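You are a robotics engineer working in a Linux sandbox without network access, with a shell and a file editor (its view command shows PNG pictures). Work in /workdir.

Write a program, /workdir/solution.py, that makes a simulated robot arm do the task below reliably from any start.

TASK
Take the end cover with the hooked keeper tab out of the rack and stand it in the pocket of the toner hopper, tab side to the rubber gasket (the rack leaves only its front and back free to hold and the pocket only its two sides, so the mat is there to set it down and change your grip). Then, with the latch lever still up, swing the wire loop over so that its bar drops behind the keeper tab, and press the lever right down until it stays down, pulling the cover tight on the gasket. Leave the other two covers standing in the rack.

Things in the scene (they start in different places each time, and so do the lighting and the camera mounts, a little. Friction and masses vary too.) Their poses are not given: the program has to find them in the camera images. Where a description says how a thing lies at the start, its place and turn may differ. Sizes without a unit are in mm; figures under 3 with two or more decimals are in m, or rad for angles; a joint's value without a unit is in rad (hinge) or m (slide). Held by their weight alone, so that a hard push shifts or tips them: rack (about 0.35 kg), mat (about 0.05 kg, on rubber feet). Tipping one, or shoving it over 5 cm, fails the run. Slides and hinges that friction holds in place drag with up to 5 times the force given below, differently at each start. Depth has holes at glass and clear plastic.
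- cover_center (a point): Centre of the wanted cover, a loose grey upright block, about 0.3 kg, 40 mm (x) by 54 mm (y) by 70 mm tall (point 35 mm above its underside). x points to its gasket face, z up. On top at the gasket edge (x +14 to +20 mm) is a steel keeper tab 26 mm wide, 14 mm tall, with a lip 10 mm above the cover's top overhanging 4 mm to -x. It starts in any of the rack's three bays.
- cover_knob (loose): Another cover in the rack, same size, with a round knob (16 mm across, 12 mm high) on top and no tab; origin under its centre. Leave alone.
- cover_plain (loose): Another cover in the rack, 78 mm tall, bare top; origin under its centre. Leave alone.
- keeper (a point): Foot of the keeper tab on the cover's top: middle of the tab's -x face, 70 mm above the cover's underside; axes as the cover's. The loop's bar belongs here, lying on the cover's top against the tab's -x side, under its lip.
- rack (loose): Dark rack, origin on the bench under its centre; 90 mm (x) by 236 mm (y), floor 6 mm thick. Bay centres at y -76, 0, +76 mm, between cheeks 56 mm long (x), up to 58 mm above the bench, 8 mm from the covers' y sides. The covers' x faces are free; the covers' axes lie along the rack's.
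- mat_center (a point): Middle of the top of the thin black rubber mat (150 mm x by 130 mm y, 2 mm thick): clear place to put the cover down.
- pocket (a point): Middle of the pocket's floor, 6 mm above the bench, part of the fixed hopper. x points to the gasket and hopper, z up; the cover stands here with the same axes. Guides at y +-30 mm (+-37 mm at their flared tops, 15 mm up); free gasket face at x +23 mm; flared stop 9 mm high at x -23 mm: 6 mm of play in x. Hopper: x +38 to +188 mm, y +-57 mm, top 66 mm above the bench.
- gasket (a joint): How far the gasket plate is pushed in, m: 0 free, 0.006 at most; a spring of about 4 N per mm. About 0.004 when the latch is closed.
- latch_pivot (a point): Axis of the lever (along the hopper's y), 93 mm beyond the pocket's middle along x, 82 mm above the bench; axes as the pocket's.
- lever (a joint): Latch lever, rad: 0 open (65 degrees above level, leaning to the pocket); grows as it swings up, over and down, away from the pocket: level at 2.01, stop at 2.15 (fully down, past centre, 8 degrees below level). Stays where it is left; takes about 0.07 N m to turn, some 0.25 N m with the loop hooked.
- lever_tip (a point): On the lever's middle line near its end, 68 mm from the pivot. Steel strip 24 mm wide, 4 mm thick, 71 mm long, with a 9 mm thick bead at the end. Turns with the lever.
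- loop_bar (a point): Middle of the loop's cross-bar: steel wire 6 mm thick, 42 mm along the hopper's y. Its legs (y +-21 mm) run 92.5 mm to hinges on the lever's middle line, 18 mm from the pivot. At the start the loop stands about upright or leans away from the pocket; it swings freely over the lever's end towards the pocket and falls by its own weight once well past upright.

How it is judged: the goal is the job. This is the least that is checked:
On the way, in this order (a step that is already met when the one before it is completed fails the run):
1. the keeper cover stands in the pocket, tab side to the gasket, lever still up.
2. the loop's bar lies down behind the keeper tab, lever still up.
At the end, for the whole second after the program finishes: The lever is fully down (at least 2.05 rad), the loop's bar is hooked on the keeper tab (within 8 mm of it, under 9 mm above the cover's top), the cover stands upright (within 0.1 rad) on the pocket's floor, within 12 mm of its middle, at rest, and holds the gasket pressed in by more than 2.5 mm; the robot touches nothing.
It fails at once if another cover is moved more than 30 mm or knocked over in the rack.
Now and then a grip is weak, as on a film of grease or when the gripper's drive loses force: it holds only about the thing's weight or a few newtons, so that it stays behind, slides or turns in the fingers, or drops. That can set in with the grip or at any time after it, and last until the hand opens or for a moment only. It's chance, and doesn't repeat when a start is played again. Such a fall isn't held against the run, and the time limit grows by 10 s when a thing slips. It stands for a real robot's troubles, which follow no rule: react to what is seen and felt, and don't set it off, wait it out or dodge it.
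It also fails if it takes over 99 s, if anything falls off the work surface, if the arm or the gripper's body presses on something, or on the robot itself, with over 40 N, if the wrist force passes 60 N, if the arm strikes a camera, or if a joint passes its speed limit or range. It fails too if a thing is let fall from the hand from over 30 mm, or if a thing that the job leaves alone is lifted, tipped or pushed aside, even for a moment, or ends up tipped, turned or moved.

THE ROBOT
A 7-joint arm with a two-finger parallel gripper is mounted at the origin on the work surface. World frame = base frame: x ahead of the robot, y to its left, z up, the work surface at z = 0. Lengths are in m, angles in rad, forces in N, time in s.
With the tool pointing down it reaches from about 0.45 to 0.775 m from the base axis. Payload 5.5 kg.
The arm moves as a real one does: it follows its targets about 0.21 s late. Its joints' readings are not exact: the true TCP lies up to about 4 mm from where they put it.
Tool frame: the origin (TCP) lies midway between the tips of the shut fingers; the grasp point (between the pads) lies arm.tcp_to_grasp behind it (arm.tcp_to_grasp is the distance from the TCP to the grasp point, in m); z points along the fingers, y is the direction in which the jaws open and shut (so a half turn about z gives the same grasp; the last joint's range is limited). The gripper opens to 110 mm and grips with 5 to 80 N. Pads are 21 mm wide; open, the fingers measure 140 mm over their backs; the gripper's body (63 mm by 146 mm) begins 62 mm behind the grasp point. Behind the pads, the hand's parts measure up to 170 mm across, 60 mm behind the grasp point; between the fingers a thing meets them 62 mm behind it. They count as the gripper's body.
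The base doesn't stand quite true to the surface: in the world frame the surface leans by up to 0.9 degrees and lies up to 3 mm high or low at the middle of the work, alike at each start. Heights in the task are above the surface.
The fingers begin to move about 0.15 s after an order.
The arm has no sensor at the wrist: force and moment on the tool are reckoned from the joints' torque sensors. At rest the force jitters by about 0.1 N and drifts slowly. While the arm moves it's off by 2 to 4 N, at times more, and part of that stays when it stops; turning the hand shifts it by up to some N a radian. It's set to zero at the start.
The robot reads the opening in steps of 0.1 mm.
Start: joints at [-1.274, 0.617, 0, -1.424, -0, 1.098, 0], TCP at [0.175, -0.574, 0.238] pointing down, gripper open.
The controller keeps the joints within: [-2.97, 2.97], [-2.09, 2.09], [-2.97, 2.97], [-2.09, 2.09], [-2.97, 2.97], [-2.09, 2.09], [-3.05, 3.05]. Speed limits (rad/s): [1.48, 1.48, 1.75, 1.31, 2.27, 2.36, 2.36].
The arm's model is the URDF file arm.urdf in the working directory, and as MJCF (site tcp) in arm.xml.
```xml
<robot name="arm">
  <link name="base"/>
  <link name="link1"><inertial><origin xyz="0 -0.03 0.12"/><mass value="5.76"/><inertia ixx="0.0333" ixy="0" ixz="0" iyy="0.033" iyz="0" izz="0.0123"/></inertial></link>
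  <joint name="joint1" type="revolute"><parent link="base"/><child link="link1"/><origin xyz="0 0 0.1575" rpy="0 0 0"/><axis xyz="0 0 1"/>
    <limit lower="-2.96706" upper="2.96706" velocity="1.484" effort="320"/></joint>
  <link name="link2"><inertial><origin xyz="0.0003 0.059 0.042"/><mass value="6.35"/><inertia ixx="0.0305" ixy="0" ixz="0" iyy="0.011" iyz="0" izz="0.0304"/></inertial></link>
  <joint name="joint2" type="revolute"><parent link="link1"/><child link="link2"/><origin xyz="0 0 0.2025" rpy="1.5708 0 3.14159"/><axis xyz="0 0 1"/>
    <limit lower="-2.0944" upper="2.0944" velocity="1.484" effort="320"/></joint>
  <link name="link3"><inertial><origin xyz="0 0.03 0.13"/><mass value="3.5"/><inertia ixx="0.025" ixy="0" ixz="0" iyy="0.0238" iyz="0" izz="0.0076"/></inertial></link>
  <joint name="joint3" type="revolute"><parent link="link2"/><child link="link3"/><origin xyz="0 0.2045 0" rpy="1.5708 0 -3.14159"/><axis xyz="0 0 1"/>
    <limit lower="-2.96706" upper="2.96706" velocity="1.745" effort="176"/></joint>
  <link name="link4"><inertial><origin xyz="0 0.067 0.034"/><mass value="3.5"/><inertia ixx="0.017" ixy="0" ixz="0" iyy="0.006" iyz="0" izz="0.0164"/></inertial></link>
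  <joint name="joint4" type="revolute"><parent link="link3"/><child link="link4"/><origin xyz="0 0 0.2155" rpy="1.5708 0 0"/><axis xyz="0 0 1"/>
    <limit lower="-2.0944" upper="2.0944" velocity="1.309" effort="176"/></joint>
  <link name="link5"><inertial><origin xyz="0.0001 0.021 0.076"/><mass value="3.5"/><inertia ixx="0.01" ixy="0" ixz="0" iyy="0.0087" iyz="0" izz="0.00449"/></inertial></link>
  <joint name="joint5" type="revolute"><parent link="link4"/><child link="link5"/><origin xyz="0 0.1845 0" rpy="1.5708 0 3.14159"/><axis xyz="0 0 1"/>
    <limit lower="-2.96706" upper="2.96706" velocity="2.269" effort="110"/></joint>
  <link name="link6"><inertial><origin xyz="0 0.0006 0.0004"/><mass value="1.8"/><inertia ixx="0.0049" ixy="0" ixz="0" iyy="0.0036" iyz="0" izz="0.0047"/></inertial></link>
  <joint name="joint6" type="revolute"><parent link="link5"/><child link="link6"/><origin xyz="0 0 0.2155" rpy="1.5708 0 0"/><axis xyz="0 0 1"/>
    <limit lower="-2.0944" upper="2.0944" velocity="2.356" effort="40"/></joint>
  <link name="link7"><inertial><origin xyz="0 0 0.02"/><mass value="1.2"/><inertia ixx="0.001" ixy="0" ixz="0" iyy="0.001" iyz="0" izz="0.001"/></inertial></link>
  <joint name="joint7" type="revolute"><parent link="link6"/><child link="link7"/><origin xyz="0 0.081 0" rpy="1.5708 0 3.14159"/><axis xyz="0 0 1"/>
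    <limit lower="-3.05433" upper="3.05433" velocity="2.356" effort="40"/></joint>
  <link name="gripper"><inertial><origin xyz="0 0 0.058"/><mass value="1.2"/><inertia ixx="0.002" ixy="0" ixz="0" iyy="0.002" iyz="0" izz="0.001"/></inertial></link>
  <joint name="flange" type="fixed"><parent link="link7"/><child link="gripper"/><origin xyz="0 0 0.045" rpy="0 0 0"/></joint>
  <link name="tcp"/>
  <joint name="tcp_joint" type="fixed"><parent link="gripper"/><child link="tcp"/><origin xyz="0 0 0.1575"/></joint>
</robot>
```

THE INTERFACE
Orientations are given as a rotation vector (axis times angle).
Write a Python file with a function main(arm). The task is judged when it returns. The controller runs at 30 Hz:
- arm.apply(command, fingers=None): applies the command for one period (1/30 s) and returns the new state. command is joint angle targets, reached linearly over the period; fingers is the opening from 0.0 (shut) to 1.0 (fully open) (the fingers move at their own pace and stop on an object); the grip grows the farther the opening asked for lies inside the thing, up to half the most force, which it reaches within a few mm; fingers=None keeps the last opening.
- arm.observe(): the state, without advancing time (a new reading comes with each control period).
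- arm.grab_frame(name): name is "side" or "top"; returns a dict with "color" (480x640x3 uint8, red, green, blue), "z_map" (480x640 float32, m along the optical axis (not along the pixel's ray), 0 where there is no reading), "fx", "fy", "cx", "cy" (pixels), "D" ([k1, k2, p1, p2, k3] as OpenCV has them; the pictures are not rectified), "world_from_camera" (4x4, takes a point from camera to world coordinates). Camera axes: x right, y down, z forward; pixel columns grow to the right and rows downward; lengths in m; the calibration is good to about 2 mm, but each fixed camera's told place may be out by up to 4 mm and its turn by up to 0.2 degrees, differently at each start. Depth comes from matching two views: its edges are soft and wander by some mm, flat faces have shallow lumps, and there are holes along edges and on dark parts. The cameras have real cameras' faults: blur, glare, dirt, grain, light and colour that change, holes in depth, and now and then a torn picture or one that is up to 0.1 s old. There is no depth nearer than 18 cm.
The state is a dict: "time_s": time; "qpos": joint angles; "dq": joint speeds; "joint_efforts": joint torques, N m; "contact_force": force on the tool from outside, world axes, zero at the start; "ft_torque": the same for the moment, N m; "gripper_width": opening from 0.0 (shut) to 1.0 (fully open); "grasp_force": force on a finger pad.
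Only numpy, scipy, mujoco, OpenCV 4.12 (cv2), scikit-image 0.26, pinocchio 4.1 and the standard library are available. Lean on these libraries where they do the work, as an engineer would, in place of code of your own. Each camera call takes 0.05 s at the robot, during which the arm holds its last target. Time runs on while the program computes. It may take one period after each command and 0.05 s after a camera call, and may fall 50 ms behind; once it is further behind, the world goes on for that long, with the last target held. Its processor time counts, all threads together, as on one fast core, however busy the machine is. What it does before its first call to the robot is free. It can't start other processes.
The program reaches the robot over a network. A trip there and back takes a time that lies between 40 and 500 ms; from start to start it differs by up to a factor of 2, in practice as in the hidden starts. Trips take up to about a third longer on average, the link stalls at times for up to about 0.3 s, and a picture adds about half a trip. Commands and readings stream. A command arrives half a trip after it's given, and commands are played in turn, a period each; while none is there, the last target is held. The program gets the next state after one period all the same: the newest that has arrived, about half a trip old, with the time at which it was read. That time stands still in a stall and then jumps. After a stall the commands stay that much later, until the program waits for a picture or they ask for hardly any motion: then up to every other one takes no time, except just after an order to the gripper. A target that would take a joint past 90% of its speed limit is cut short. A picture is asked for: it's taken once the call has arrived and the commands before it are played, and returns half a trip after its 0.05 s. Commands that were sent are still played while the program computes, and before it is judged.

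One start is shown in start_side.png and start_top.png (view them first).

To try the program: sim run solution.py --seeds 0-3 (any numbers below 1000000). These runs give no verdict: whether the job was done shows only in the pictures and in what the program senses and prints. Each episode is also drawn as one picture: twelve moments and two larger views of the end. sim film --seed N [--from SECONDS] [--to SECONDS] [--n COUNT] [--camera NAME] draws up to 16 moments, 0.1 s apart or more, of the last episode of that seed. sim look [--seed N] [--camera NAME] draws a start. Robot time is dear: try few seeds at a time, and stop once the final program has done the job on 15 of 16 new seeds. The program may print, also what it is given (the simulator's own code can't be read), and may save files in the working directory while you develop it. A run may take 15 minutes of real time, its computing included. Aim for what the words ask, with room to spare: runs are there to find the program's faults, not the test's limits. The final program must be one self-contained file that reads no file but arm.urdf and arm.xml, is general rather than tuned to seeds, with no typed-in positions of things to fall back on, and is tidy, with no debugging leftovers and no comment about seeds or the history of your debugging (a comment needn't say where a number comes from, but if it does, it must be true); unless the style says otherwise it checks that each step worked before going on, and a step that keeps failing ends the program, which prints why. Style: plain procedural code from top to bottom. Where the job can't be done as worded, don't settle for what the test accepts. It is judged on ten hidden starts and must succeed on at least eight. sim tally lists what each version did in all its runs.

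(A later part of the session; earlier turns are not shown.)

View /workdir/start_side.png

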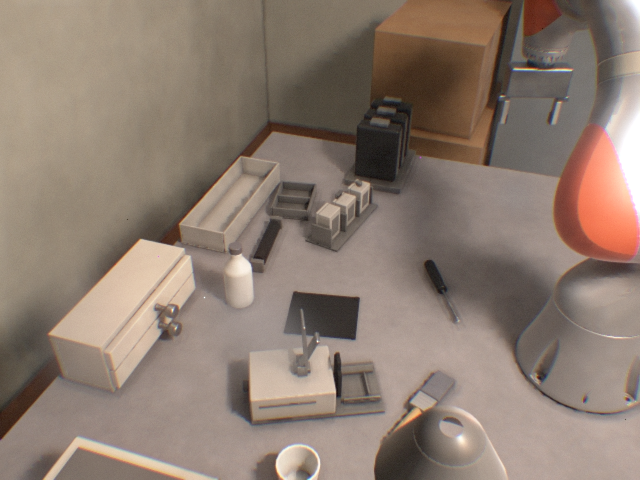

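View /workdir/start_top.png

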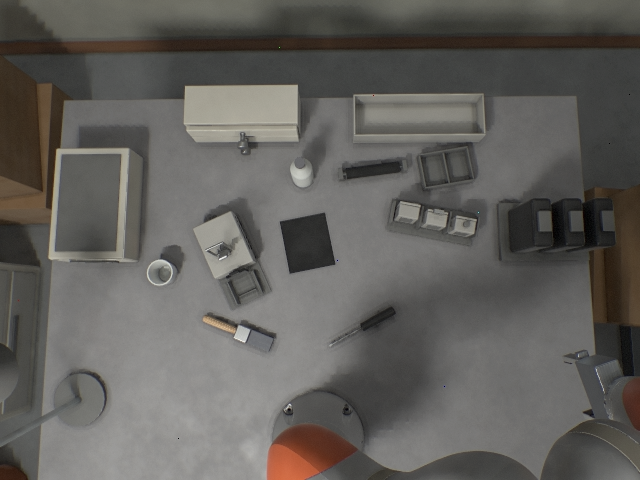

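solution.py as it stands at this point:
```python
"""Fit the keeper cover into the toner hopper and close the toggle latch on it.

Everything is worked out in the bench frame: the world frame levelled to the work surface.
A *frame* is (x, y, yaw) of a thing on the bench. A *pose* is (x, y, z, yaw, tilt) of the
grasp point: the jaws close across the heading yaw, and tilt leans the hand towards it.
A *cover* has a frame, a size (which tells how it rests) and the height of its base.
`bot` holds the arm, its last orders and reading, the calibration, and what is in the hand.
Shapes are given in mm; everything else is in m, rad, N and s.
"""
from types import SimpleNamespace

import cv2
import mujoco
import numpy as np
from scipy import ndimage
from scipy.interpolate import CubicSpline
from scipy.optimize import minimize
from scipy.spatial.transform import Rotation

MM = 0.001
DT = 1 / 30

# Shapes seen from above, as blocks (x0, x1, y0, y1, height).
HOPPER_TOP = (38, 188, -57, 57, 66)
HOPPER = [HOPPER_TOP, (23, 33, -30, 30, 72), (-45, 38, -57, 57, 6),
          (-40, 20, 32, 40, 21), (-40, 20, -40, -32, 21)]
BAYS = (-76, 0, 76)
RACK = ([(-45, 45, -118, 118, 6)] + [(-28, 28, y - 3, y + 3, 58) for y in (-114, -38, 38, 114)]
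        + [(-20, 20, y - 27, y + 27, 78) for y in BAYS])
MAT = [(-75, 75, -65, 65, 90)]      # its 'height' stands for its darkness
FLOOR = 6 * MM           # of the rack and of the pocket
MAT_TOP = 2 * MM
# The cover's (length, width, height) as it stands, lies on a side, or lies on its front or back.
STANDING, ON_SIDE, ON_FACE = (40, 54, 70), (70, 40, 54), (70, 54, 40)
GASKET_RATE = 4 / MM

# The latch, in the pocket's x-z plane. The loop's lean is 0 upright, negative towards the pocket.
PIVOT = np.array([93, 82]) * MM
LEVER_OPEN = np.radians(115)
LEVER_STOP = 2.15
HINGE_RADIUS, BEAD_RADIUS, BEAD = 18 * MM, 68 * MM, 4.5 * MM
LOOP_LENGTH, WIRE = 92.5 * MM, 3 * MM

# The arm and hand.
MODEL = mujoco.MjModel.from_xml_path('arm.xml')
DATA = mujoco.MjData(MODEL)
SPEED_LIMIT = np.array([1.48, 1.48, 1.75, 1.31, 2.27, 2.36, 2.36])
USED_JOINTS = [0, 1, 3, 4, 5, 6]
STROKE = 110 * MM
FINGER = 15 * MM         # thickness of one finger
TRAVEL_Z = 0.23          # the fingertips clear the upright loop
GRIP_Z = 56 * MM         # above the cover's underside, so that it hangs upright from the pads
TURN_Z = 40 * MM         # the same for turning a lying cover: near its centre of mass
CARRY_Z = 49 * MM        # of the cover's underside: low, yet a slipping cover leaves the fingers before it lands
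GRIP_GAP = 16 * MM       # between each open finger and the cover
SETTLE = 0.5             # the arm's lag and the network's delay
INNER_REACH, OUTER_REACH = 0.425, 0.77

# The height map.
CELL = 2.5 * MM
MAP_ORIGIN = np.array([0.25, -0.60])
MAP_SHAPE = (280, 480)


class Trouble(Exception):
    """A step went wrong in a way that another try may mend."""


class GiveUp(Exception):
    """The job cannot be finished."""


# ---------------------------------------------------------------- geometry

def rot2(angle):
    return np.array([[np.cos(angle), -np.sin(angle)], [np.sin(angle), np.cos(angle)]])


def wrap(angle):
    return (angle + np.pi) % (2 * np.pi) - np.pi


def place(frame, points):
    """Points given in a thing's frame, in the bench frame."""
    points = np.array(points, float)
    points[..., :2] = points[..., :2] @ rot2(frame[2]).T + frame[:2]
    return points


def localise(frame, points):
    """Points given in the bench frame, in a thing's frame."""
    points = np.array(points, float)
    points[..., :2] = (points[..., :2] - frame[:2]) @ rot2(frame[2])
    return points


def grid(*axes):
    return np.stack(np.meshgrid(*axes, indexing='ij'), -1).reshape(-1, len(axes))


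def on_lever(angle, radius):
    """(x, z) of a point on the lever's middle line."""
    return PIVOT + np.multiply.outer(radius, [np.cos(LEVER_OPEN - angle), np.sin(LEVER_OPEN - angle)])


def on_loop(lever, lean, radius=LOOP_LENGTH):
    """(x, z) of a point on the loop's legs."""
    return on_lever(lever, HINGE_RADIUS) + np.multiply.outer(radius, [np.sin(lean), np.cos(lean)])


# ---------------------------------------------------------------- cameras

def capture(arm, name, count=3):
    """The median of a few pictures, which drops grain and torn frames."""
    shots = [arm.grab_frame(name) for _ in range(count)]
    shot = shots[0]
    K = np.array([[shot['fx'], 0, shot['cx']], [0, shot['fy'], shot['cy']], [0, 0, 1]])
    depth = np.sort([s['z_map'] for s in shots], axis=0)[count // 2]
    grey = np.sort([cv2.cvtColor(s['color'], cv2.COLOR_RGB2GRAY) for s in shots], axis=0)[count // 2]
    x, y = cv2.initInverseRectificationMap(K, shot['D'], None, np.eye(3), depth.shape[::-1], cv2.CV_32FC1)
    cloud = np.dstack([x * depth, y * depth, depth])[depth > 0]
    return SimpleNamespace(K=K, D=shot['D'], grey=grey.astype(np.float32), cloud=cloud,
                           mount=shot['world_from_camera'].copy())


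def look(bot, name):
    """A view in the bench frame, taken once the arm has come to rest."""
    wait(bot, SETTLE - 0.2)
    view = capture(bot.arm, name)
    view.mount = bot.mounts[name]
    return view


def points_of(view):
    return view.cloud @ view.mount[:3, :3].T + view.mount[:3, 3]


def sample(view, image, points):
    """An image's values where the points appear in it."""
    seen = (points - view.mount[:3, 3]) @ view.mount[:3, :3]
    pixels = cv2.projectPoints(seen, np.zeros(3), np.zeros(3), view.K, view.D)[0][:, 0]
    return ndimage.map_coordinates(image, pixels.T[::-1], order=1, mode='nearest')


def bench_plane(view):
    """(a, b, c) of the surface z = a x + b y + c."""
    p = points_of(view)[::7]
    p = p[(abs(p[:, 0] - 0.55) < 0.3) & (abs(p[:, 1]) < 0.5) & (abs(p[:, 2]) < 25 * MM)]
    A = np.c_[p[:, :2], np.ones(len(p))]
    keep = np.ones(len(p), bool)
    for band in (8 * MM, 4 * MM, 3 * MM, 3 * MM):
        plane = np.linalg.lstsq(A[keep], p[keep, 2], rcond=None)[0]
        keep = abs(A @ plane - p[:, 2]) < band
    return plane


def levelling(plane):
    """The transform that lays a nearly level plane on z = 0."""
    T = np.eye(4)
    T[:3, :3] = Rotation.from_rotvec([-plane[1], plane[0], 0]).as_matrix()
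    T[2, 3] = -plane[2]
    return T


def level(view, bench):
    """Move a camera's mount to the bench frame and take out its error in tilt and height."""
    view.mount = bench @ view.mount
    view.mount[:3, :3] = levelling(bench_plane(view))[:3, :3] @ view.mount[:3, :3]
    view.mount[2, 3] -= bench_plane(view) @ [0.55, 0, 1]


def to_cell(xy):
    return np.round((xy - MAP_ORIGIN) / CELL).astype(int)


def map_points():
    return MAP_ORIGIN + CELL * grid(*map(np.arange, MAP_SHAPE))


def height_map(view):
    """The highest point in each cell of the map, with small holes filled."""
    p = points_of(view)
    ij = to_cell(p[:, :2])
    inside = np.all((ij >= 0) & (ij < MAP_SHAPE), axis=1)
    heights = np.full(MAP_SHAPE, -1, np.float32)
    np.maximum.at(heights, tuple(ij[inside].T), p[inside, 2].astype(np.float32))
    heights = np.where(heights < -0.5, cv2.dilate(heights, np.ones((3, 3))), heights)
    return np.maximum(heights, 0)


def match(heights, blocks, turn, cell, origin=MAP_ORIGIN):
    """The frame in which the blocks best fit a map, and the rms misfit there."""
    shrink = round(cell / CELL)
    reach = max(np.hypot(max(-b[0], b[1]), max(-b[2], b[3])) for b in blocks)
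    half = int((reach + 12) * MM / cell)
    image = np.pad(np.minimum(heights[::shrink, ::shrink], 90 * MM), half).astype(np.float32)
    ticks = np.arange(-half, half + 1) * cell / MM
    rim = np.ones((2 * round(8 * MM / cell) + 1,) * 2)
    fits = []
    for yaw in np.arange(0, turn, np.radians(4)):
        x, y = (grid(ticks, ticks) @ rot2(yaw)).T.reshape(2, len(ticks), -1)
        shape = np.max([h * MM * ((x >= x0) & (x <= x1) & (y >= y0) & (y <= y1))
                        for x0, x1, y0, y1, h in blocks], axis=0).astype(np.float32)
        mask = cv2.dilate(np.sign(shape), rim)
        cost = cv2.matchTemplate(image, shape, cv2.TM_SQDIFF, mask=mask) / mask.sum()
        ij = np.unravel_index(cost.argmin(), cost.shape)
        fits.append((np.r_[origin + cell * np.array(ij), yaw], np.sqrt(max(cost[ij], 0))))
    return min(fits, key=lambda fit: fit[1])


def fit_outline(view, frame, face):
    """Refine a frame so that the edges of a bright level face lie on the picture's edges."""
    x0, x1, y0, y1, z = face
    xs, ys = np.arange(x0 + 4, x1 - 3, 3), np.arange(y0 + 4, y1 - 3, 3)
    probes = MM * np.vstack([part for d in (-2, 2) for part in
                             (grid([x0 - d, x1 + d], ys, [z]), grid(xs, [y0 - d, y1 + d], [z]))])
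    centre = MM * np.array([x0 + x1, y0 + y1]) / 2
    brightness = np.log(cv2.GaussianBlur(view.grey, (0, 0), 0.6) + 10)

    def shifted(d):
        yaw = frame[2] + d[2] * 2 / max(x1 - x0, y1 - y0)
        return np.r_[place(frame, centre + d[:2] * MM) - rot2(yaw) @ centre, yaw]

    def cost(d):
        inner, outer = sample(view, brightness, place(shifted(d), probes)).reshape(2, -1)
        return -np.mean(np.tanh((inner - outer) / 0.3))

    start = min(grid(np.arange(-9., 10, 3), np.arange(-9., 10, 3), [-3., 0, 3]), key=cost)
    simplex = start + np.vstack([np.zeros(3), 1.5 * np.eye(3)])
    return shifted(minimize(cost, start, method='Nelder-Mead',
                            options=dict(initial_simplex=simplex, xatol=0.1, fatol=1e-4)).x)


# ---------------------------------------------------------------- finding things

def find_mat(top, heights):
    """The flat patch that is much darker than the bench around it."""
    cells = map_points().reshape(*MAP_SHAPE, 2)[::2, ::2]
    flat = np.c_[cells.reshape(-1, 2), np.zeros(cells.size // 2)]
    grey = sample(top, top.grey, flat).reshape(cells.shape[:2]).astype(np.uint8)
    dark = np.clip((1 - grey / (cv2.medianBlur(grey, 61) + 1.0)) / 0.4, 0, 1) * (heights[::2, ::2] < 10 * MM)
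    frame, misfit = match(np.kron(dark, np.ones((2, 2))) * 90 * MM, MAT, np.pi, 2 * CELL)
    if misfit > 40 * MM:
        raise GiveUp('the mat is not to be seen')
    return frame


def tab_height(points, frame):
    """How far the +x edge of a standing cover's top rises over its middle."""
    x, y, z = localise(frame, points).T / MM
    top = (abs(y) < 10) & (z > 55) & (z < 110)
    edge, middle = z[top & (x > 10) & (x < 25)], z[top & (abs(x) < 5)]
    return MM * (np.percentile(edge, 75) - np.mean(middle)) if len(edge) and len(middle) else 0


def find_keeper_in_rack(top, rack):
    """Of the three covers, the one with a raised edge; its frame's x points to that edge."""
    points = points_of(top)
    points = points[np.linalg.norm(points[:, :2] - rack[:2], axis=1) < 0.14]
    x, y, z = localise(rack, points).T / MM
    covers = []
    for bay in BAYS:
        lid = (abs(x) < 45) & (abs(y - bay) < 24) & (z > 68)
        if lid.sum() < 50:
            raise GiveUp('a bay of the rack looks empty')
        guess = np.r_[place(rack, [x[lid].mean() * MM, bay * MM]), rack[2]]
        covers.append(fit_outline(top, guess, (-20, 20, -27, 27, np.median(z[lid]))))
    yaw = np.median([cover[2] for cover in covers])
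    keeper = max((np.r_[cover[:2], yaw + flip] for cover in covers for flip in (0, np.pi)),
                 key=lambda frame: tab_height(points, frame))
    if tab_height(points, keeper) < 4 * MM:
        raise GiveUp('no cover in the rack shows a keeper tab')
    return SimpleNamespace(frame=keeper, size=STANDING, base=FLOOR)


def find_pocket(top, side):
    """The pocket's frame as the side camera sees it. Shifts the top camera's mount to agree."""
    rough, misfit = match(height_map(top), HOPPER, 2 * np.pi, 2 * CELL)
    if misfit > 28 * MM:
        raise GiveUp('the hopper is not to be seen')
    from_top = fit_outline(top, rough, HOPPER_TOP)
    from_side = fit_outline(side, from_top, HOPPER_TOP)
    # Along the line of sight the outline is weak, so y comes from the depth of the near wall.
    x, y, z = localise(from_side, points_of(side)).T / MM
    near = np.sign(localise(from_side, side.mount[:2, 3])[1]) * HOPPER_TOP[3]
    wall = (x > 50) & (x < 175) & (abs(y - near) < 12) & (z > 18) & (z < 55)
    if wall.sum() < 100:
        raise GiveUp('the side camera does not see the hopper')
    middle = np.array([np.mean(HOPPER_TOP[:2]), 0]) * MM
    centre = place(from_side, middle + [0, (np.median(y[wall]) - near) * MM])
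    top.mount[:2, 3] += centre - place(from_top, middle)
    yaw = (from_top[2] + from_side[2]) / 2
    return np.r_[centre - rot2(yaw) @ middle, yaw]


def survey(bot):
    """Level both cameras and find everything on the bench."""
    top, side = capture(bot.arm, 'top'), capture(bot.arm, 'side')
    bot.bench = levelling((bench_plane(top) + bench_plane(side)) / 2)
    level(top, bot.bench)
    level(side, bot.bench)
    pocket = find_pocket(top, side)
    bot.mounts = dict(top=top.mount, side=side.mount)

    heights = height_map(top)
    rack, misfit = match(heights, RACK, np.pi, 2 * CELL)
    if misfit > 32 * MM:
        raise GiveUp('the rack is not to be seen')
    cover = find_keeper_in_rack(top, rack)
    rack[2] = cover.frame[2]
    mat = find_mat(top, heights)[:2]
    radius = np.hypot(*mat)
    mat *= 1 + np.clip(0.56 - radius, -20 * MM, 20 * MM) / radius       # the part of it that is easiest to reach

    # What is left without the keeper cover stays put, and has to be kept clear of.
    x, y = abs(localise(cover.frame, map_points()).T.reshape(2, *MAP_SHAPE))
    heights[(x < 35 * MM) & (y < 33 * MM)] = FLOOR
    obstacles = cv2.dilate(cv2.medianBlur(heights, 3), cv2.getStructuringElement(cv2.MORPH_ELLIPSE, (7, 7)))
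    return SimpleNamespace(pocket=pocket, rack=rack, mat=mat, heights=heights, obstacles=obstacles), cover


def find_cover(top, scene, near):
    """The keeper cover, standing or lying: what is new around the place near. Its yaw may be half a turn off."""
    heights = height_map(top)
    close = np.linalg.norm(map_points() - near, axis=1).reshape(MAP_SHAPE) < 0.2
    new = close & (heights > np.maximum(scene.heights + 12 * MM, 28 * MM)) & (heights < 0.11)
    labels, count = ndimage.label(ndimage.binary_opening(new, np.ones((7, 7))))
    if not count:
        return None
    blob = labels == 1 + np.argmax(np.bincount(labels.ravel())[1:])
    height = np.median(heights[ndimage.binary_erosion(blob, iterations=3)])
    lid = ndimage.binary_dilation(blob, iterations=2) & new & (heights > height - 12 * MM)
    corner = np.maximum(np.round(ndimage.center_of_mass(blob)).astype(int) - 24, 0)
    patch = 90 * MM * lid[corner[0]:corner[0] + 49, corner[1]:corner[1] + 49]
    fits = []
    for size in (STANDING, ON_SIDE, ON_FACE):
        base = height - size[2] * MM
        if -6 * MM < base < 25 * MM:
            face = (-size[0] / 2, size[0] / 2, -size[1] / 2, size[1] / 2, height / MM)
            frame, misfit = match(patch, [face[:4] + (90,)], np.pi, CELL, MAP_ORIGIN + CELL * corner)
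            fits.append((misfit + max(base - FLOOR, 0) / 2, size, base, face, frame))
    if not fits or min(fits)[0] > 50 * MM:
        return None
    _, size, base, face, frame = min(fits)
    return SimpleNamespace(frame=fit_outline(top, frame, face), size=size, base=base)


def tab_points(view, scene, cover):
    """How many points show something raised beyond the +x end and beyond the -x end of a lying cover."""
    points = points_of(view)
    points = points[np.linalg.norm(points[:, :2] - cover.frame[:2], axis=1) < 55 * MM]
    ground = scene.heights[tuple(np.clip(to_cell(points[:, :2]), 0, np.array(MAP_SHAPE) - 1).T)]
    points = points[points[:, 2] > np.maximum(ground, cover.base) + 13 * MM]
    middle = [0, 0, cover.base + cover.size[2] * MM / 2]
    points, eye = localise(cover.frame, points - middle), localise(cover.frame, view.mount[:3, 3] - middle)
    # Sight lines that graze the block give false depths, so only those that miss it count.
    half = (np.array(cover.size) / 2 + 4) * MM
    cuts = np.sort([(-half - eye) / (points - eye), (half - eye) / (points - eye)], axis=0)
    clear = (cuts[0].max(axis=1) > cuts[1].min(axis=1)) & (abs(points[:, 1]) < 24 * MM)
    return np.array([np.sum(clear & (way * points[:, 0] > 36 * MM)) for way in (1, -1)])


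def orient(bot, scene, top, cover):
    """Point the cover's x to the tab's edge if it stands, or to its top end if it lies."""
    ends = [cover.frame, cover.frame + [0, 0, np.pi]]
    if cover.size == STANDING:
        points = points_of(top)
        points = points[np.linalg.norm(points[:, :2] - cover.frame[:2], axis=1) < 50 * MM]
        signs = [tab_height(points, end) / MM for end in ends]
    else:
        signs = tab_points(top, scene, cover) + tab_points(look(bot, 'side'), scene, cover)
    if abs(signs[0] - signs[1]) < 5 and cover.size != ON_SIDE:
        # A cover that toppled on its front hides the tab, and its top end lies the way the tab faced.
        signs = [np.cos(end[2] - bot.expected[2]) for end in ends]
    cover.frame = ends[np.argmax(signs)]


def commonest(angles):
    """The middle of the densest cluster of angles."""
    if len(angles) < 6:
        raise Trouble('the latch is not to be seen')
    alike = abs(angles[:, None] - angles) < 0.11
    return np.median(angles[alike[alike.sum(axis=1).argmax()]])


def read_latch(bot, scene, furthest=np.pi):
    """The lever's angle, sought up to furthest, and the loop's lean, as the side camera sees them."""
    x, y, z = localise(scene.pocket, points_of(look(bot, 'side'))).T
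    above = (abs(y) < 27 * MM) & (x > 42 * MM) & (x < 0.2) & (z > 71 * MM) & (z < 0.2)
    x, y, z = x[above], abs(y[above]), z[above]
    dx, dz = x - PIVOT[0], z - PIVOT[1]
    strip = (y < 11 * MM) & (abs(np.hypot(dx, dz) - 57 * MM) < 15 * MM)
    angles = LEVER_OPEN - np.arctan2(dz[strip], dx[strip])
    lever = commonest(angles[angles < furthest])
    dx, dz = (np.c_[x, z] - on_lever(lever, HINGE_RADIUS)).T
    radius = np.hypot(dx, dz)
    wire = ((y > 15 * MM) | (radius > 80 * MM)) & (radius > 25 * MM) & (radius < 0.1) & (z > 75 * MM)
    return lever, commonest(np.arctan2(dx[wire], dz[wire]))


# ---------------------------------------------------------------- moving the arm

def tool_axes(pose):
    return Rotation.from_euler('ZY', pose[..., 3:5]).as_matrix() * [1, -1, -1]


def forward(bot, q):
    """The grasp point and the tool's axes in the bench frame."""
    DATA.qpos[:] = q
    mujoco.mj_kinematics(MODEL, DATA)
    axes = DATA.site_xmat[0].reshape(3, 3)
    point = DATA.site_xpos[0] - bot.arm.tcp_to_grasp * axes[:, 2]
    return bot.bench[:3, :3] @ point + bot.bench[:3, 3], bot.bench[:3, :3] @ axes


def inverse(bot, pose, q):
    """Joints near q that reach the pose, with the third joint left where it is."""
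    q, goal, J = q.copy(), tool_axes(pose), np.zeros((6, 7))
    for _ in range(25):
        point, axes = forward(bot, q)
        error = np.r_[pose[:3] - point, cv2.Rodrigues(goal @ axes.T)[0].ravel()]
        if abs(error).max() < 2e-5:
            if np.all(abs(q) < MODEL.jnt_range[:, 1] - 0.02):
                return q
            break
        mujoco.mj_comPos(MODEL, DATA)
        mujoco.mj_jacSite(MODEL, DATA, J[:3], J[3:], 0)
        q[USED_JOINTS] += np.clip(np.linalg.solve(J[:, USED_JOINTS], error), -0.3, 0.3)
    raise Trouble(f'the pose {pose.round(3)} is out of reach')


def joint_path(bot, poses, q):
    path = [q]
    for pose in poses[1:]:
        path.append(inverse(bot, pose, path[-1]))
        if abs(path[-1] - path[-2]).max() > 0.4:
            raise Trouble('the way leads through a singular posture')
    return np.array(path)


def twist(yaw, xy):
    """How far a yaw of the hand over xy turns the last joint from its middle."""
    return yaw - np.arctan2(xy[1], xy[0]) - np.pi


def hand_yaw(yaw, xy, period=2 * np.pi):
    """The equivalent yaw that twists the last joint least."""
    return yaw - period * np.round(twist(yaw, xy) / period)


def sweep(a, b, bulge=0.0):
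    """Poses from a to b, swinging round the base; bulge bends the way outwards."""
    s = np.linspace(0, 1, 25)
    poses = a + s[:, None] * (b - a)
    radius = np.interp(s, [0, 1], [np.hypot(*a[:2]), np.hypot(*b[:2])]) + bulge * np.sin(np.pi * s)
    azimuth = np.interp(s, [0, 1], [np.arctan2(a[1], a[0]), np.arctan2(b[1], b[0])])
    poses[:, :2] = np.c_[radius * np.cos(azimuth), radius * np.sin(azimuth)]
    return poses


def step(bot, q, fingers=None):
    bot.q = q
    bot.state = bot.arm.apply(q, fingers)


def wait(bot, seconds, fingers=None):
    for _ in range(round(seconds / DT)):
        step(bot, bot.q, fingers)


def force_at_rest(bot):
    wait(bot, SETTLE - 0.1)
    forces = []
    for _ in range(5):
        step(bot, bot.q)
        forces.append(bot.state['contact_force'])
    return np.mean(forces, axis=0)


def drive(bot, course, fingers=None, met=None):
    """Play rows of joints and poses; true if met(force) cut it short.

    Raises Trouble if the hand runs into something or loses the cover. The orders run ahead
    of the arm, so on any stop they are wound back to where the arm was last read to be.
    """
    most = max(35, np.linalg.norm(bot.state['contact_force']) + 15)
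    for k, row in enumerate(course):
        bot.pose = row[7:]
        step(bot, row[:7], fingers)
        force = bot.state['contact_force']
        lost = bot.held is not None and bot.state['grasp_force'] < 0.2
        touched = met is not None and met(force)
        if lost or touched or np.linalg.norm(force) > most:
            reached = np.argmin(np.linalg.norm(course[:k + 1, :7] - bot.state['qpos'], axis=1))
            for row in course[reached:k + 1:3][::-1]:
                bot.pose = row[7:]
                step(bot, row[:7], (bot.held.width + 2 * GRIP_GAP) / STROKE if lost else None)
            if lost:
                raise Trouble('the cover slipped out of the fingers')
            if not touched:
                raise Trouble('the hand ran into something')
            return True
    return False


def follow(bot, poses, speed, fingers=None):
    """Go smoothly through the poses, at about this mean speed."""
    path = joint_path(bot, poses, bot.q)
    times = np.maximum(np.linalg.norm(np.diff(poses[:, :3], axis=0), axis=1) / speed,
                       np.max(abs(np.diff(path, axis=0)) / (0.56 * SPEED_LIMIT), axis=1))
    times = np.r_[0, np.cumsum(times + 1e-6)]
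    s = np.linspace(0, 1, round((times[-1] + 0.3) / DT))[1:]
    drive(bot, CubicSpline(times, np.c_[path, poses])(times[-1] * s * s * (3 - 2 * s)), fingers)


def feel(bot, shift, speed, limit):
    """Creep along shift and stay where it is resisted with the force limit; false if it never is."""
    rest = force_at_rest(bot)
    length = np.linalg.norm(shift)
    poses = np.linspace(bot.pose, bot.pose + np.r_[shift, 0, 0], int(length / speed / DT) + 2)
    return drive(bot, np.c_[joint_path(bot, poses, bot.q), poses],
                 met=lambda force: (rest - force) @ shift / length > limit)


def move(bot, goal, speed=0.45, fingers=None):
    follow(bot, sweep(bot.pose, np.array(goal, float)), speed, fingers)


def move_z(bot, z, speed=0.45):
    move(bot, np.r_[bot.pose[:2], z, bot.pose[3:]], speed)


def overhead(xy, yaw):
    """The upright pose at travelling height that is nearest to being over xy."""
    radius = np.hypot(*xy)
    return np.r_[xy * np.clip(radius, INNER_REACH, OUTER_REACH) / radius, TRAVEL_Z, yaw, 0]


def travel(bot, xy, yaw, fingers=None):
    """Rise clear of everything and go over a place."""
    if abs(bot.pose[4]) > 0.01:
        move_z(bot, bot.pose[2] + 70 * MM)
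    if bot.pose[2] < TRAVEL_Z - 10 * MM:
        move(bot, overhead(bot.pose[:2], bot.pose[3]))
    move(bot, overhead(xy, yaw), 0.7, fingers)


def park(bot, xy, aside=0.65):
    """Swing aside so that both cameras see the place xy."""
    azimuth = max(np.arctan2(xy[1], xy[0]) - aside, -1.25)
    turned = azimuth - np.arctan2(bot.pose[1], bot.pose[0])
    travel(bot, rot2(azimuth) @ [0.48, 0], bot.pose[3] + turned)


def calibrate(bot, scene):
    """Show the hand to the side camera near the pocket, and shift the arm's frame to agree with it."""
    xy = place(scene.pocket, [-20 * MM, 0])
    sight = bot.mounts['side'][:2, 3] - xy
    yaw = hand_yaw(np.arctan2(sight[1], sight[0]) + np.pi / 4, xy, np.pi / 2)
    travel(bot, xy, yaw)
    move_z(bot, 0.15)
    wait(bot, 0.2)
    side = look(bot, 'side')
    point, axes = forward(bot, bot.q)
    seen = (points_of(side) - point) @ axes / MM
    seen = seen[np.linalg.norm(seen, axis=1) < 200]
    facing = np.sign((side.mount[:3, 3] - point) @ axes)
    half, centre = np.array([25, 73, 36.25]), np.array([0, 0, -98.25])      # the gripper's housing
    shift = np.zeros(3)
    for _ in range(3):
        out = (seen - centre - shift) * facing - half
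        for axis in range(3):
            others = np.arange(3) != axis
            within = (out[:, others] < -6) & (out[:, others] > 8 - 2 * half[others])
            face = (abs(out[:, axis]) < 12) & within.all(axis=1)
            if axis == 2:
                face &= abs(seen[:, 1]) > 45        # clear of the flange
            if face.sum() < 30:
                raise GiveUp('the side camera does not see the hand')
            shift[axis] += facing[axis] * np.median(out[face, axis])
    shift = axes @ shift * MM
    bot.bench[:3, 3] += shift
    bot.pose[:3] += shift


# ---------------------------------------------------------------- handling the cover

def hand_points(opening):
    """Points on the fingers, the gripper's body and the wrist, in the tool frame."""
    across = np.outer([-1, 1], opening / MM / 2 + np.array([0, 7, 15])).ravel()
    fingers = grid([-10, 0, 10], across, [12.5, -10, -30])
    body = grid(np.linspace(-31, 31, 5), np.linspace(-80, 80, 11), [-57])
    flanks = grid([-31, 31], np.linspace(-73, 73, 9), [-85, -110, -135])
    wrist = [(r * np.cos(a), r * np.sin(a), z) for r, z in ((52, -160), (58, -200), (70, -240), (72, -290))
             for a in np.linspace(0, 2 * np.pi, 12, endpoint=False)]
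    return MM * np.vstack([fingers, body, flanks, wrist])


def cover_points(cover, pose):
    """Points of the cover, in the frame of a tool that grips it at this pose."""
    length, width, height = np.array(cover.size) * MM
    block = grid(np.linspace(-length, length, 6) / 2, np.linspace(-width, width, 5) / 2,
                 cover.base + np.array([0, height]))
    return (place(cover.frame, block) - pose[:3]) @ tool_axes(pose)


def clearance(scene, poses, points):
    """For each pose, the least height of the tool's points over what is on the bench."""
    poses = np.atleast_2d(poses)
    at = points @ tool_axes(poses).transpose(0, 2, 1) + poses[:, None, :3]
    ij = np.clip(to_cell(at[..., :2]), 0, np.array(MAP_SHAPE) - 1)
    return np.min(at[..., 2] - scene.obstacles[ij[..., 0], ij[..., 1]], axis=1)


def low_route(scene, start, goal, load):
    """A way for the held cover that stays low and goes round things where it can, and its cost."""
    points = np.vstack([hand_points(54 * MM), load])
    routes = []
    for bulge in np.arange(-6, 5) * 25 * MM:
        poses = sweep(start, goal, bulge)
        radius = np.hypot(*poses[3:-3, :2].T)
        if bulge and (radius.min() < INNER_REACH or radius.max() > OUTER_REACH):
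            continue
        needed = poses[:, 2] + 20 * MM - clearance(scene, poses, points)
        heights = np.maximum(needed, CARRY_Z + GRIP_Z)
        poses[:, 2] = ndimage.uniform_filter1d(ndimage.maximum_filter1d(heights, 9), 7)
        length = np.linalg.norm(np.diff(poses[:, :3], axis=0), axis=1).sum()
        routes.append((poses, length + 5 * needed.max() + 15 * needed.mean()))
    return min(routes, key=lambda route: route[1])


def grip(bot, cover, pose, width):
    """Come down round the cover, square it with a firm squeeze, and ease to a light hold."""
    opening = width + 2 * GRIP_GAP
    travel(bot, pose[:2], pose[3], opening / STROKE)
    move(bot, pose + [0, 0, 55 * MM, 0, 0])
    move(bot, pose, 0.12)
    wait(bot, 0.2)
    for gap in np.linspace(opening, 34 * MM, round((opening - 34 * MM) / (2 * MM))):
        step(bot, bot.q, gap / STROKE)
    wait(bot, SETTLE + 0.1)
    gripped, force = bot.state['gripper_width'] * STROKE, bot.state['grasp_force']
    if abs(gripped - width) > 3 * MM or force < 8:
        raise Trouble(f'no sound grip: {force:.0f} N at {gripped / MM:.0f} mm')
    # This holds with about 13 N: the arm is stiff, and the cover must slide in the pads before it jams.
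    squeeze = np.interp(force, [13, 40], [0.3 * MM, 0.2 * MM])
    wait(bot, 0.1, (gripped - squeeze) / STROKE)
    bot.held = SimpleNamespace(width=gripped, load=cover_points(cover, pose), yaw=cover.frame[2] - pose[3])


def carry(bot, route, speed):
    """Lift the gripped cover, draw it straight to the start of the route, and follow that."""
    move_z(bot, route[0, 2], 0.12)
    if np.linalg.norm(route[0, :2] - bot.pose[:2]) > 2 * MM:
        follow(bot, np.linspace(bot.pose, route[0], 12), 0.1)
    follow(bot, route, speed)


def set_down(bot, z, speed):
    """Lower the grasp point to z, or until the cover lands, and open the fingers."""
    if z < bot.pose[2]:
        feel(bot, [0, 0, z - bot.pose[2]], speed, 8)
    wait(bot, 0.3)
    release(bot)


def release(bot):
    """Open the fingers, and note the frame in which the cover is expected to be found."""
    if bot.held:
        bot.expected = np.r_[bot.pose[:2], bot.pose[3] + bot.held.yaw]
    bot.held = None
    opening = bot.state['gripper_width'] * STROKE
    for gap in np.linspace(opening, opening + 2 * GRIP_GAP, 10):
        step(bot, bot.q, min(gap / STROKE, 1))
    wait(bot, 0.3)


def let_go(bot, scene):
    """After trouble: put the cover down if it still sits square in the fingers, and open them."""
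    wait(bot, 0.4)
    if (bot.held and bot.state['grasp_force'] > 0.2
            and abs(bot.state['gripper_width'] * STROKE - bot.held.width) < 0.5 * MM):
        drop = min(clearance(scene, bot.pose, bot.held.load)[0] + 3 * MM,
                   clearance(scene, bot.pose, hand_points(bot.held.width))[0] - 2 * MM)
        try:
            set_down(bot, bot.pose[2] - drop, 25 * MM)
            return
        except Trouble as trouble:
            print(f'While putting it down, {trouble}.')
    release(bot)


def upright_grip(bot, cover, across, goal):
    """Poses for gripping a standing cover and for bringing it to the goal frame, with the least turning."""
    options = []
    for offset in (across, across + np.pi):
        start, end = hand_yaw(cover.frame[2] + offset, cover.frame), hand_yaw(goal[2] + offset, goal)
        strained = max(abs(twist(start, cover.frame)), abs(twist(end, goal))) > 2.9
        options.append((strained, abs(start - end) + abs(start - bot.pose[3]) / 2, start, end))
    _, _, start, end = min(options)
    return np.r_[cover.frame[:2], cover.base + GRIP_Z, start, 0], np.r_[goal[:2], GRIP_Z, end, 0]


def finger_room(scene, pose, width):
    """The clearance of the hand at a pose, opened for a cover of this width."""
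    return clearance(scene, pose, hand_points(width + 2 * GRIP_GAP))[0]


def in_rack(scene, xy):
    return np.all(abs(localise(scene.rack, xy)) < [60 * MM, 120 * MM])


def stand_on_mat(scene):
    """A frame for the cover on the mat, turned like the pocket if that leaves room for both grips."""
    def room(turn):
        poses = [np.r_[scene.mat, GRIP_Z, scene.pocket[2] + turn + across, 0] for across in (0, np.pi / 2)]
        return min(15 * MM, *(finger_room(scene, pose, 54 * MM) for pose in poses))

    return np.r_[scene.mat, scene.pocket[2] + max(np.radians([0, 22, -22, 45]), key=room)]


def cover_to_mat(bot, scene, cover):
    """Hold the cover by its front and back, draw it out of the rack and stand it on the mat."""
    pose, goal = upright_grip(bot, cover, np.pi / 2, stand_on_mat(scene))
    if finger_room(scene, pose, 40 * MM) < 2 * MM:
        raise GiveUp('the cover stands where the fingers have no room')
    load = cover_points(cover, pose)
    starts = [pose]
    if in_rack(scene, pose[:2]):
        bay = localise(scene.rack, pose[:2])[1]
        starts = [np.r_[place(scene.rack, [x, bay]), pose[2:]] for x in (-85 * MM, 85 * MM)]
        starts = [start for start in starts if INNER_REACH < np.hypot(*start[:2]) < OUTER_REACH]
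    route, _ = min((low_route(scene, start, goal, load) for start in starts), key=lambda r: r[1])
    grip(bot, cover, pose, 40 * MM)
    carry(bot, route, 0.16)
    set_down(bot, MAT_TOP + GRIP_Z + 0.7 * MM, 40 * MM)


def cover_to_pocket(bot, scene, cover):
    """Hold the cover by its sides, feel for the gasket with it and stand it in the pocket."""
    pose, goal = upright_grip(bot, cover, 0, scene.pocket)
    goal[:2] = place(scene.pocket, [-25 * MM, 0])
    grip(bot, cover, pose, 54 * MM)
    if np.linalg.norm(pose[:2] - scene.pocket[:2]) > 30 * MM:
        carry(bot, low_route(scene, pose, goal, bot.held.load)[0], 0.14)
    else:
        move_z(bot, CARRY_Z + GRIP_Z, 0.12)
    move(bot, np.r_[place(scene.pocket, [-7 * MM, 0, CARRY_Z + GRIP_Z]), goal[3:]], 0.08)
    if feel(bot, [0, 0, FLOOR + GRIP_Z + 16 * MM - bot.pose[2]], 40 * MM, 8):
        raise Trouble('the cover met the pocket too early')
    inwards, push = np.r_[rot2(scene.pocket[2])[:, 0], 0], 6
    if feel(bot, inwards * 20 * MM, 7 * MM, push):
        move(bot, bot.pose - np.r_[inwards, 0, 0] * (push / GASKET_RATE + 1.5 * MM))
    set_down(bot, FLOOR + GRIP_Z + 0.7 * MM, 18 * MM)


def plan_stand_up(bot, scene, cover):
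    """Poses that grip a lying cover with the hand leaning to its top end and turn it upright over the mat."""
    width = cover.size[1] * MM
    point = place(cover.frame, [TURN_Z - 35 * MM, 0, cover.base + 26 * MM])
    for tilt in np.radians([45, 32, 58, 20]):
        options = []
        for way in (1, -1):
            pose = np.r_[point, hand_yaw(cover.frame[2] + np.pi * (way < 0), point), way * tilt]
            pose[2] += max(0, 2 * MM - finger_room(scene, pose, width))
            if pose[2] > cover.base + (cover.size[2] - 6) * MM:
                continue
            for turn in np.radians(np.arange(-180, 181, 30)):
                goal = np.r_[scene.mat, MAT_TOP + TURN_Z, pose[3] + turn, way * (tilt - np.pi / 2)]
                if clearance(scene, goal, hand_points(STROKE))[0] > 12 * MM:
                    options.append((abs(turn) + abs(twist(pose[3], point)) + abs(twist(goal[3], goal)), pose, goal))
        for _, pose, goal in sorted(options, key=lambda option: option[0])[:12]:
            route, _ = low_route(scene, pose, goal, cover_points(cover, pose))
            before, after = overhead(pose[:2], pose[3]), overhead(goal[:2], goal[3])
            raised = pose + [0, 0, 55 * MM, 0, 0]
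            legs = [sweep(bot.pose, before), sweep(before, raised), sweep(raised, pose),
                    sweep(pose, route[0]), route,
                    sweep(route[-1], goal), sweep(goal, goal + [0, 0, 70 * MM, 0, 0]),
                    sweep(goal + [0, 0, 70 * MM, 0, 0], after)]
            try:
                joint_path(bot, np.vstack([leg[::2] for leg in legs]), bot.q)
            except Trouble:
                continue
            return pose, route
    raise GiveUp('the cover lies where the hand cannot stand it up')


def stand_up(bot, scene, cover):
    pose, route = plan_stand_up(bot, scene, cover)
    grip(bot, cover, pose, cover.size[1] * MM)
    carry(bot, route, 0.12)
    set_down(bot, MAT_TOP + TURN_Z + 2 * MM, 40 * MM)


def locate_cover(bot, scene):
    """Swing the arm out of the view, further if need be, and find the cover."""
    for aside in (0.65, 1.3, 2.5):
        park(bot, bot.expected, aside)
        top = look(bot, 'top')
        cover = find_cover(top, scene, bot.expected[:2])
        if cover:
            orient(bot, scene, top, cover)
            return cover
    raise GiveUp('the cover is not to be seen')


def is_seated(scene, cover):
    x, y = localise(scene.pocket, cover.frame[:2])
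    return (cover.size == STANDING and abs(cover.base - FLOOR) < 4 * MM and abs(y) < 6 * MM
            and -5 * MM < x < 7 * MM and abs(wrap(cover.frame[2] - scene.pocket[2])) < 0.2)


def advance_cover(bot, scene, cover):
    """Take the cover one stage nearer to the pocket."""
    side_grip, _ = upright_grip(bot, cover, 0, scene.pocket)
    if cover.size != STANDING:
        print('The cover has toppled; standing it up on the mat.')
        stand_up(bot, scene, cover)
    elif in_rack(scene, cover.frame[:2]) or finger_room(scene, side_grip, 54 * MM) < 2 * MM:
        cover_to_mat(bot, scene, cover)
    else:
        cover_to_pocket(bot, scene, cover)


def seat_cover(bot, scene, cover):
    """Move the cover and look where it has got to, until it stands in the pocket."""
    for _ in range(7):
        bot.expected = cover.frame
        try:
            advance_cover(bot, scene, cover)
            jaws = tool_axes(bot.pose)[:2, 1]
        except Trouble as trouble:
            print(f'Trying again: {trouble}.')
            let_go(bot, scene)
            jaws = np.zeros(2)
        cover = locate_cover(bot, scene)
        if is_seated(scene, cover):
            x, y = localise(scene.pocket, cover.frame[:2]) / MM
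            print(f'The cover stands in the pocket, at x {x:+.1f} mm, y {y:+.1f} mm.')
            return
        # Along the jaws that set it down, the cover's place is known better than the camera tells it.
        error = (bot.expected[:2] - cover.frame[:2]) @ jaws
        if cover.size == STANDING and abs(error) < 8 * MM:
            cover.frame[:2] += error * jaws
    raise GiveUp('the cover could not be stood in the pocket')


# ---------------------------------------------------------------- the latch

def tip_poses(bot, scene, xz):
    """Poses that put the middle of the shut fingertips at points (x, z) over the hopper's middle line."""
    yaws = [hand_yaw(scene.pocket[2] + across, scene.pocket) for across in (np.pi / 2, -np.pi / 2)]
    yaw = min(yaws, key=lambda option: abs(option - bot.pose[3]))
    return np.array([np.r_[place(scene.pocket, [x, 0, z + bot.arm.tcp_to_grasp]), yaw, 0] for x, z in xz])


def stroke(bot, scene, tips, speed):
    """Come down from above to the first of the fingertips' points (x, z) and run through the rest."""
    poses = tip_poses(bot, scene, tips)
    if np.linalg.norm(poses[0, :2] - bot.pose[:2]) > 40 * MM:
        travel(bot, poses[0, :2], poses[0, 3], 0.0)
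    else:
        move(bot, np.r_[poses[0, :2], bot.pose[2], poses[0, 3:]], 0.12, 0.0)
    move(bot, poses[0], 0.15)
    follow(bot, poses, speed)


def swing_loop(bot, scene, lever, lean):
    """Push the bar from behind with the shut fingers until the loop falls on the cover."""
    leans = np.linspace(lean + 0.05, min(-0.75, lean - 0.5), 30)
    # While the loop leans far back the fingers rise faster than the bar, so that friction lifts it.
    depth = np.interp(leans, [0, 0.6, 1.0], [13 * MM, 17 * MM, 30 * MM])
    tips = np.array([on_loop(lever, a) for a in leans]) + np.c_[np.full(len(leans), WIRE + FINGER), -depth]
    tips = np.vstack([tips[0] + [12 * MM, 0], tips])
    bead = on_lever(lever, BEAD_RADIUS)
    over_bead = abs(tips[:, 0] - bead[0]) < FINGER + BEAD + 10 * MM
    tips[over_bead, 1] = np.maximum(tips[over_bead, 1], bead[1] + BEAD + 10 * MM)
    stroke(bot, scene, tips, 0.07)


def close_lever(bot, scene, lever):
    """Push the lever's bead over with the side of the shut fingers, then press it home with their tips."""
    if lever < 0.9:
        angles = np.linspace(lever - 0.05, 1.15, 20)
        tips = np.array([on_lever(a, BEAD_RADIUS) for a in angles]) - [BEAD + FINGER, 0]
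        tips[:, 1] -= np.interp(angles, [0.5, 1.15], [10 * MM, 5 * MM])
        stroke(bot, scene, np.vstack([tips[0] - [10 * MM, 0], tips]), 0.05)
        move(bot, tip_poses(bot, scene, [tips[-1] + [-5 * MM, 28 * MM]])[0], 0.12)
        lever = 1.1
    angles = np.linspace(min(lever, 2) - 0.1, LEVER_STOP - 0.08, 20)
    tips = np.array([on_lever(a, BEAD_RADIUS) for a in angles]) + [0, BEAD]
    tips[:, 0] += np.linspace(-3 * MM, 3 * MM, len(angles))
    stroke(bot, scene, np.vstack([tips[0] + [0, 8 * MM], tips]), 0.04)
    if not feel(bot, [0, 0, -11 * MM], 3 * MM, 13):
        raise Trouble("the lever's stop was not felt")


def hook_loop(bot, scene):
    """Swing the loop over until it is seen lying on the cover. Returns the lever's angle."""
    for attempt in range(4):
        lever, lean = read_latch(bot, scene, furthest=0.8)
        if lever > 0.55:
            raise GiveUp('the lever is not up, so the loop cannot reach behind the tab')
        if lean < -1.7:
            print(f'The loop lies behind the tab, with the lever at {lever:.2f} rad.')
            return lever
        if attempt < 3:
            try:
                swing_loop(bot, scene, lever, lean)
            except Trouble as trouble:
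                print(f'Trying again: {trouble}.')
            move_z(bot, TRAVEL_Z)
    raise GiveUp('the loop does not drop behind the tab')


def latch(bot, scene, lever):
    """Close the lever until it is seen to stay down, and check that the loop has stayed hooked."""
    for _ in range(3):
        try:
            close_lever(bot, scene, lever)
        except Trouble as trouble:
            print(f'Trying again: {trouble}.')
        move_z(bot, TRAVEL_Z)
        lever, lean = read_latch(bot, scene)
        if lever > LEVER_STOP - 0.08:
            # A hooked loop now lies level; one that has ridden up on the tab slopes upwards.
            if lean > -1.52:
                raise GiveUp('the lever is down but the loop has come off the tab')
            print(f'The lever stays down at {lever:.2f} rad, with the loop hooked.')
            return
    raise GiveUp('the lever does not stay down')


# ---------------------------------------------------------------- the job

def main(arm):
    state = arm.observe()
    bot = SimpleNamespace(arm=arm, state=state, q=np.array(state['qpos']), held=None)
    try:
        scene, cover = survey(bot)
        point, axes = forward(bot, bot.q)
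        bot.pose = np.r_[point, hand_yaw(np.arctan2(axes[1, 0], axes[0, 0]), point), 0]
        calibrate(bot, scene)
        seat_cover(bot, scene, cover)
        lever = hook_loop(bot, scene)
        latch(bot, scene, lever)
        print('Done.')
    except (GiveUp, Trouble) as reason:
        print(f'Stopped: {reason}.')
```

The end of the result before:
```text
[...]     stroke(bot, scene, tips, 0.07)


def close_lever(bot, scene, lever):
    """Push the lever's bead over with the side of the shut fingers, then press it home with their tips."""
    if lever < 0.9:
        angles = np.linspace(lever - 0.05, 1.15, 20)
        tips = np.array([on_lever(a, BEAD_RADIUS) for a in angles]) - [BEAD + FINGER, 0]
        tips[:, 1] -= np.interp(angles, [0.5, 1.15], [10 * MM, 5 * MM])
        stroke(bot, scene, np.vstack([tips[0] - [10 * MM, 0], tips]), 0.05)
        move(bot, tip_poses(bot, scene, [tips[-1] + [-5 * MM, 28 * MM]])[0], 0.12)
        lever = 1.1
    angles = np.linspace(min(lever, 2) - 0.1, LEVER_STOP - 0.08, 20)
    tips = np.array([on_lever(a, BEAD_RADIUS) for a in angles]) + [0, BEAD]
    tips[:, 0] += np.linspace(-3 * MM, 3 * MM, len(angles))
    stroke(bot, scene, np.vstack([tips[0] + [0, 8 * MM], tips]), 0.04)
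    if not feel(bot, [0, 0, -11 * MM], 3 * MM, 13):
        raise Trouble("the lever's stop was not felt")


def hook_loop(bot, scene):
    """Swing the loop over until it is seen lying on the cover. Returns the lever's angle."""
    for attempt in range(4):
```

```bash
cd /workdir; python - <<'E'
s=open('solution.py').read()
def rep(a,b):
    global s
    assert a in s,a
    s=s.replace(a,b)
rep('''        drop = min(clearance(scene, bot.pose, bot.held.load)[0] + 3 * MM,
                   clearance(scene, bot.pose, hand_points(bot.held.width))[0] - 2 * MM)
''','''        underside = bot.pose[2] + np.min(bot.held.load @ tool_axes(bot.pose)[2])
        drop = min(underside, finger_room(scene, bot.pose, bot.held.width) - 2 * MM)
''')
rep('''        travel(bot, poses[0, :2], poses[0, 3], 0.0)
''','''        travel(bot, poses[0, :2], poses[0, 3], 0.0)
        move(bot, poses[0] + [0, 0, 45 * MM, 0, 0])
''')
rep("tips[0] + [12 * MM, 0]","tips[0] + [10 * MM, 0]")
rep('''            raised = pose + [0, 0, 55 * MM, 0, 0]
            legs = [sweep(bot.pose, before), sweep(before, raised), sweep(raised, pose),
                    sweep(pose, route[0]), route,
                    sweep(route[-1], goal), sweep(goal, goal + [0, 0, 70 * MM, 0, 0]),
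                    sweep(goal + [0, 0, 70 * MM, 0, 0], after)]
''','''            there = [bot.pose, before, pose + ABOVE, pose, route[0]]
            away = [route[-1], goal, goal + ABOVE, after]
            legs = [*map(sweep, there, there[1:]), route, *map(sweep, away, away[1:])]
''')
rep("move(bot, pose + [0, 0, 55 * MM, 0, 0])","move(bot, pose + ABOVE)")
rep("move_z(bot, bot.pose[2] + 70 * MM)","move(bot, bot.pose + ABOVE)")
rep("GRIP_GAP = 16","ABOVE = np.array([0, 0, 65 * MM, 0, 0])      # from a grip to where the fingers are clear of the cover\nGRIP_GAP = 16")
open('solution.py','w').write(s)
E
sim run solution.py --seeds 7,100-102
```

```text
seed 7: ran (59.33 s, 1.37 s of it while the program computed)
  peaks (forces smoothed over 0.04 s; joint_speed as a share of its limit): {'wrist_N': 27.67, 'joint_speed': 0.74}
  printed:
    The cover stands in the pocket, at x +5.0 mm, y +2.2 mm.
    The loop lies behind the tab, with the lever at 0.10 rad.
    The lever stays down at 2.12 rad, with the loop hooked.
    Done.
seed 100: ran (57.12 s, 1.47 s of it while the program computed)
  peaks (forces smoothed over 0.04 s; joint_speed as a share of its limit): {'wrist_N': 24.95, 'joint_speed': 0.74}
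  printed:
    The cover stands in the pocket, at x +3.6 mm, y +1.2 mm.
    The loop lies behind the tab, with the lever at 0.20 rad.
    The lever stays down at 2.11 rad, with the loop hooked.
    Done.
seed 101: ran (57.61 s, 1.37 s of it while the program computed)
  peaks (forces smoothed over 0.04 s; joint_speed as a share of its limit): {'wrist_N': 27.89, 'joint_speed': 0.72}
  printed:
    The cover stands in the pocket, at x +4.1 mm, y -0.1 mm.
    The loop lies behind the tab, with the lever at 0.20 rad.
    The lever stays down at 2.12 rad, with the loop hooked.
    Done.
seed 102: ran (58.98 s, 1.42 s of it while the program computed)
  peaks (forces smoothed over 0.04 s; joint_speed as a share of its limit): {'wrist_N': 24.96, 'joint_speed': 0.73}
  printed:
    The cover stands in the pocket, at x +3.2 mm, y +1.4 mm.
    The loop lies behind the tab, with the lever at 0.27 rad.
    The lever stays down at 2.10 rad, with the loop hooked.
    Done.
seed 7 drawn, picture: /workdir/pics/film_52_7.png
seed 100 drawn, picture: /workdir/pics/film_52_100.png
seed 101 drawn, picture: /workdir/pics/film_52_101.png
seed 102 drawn, picture: /workdir/pics/film_52_102.png
4 run
```

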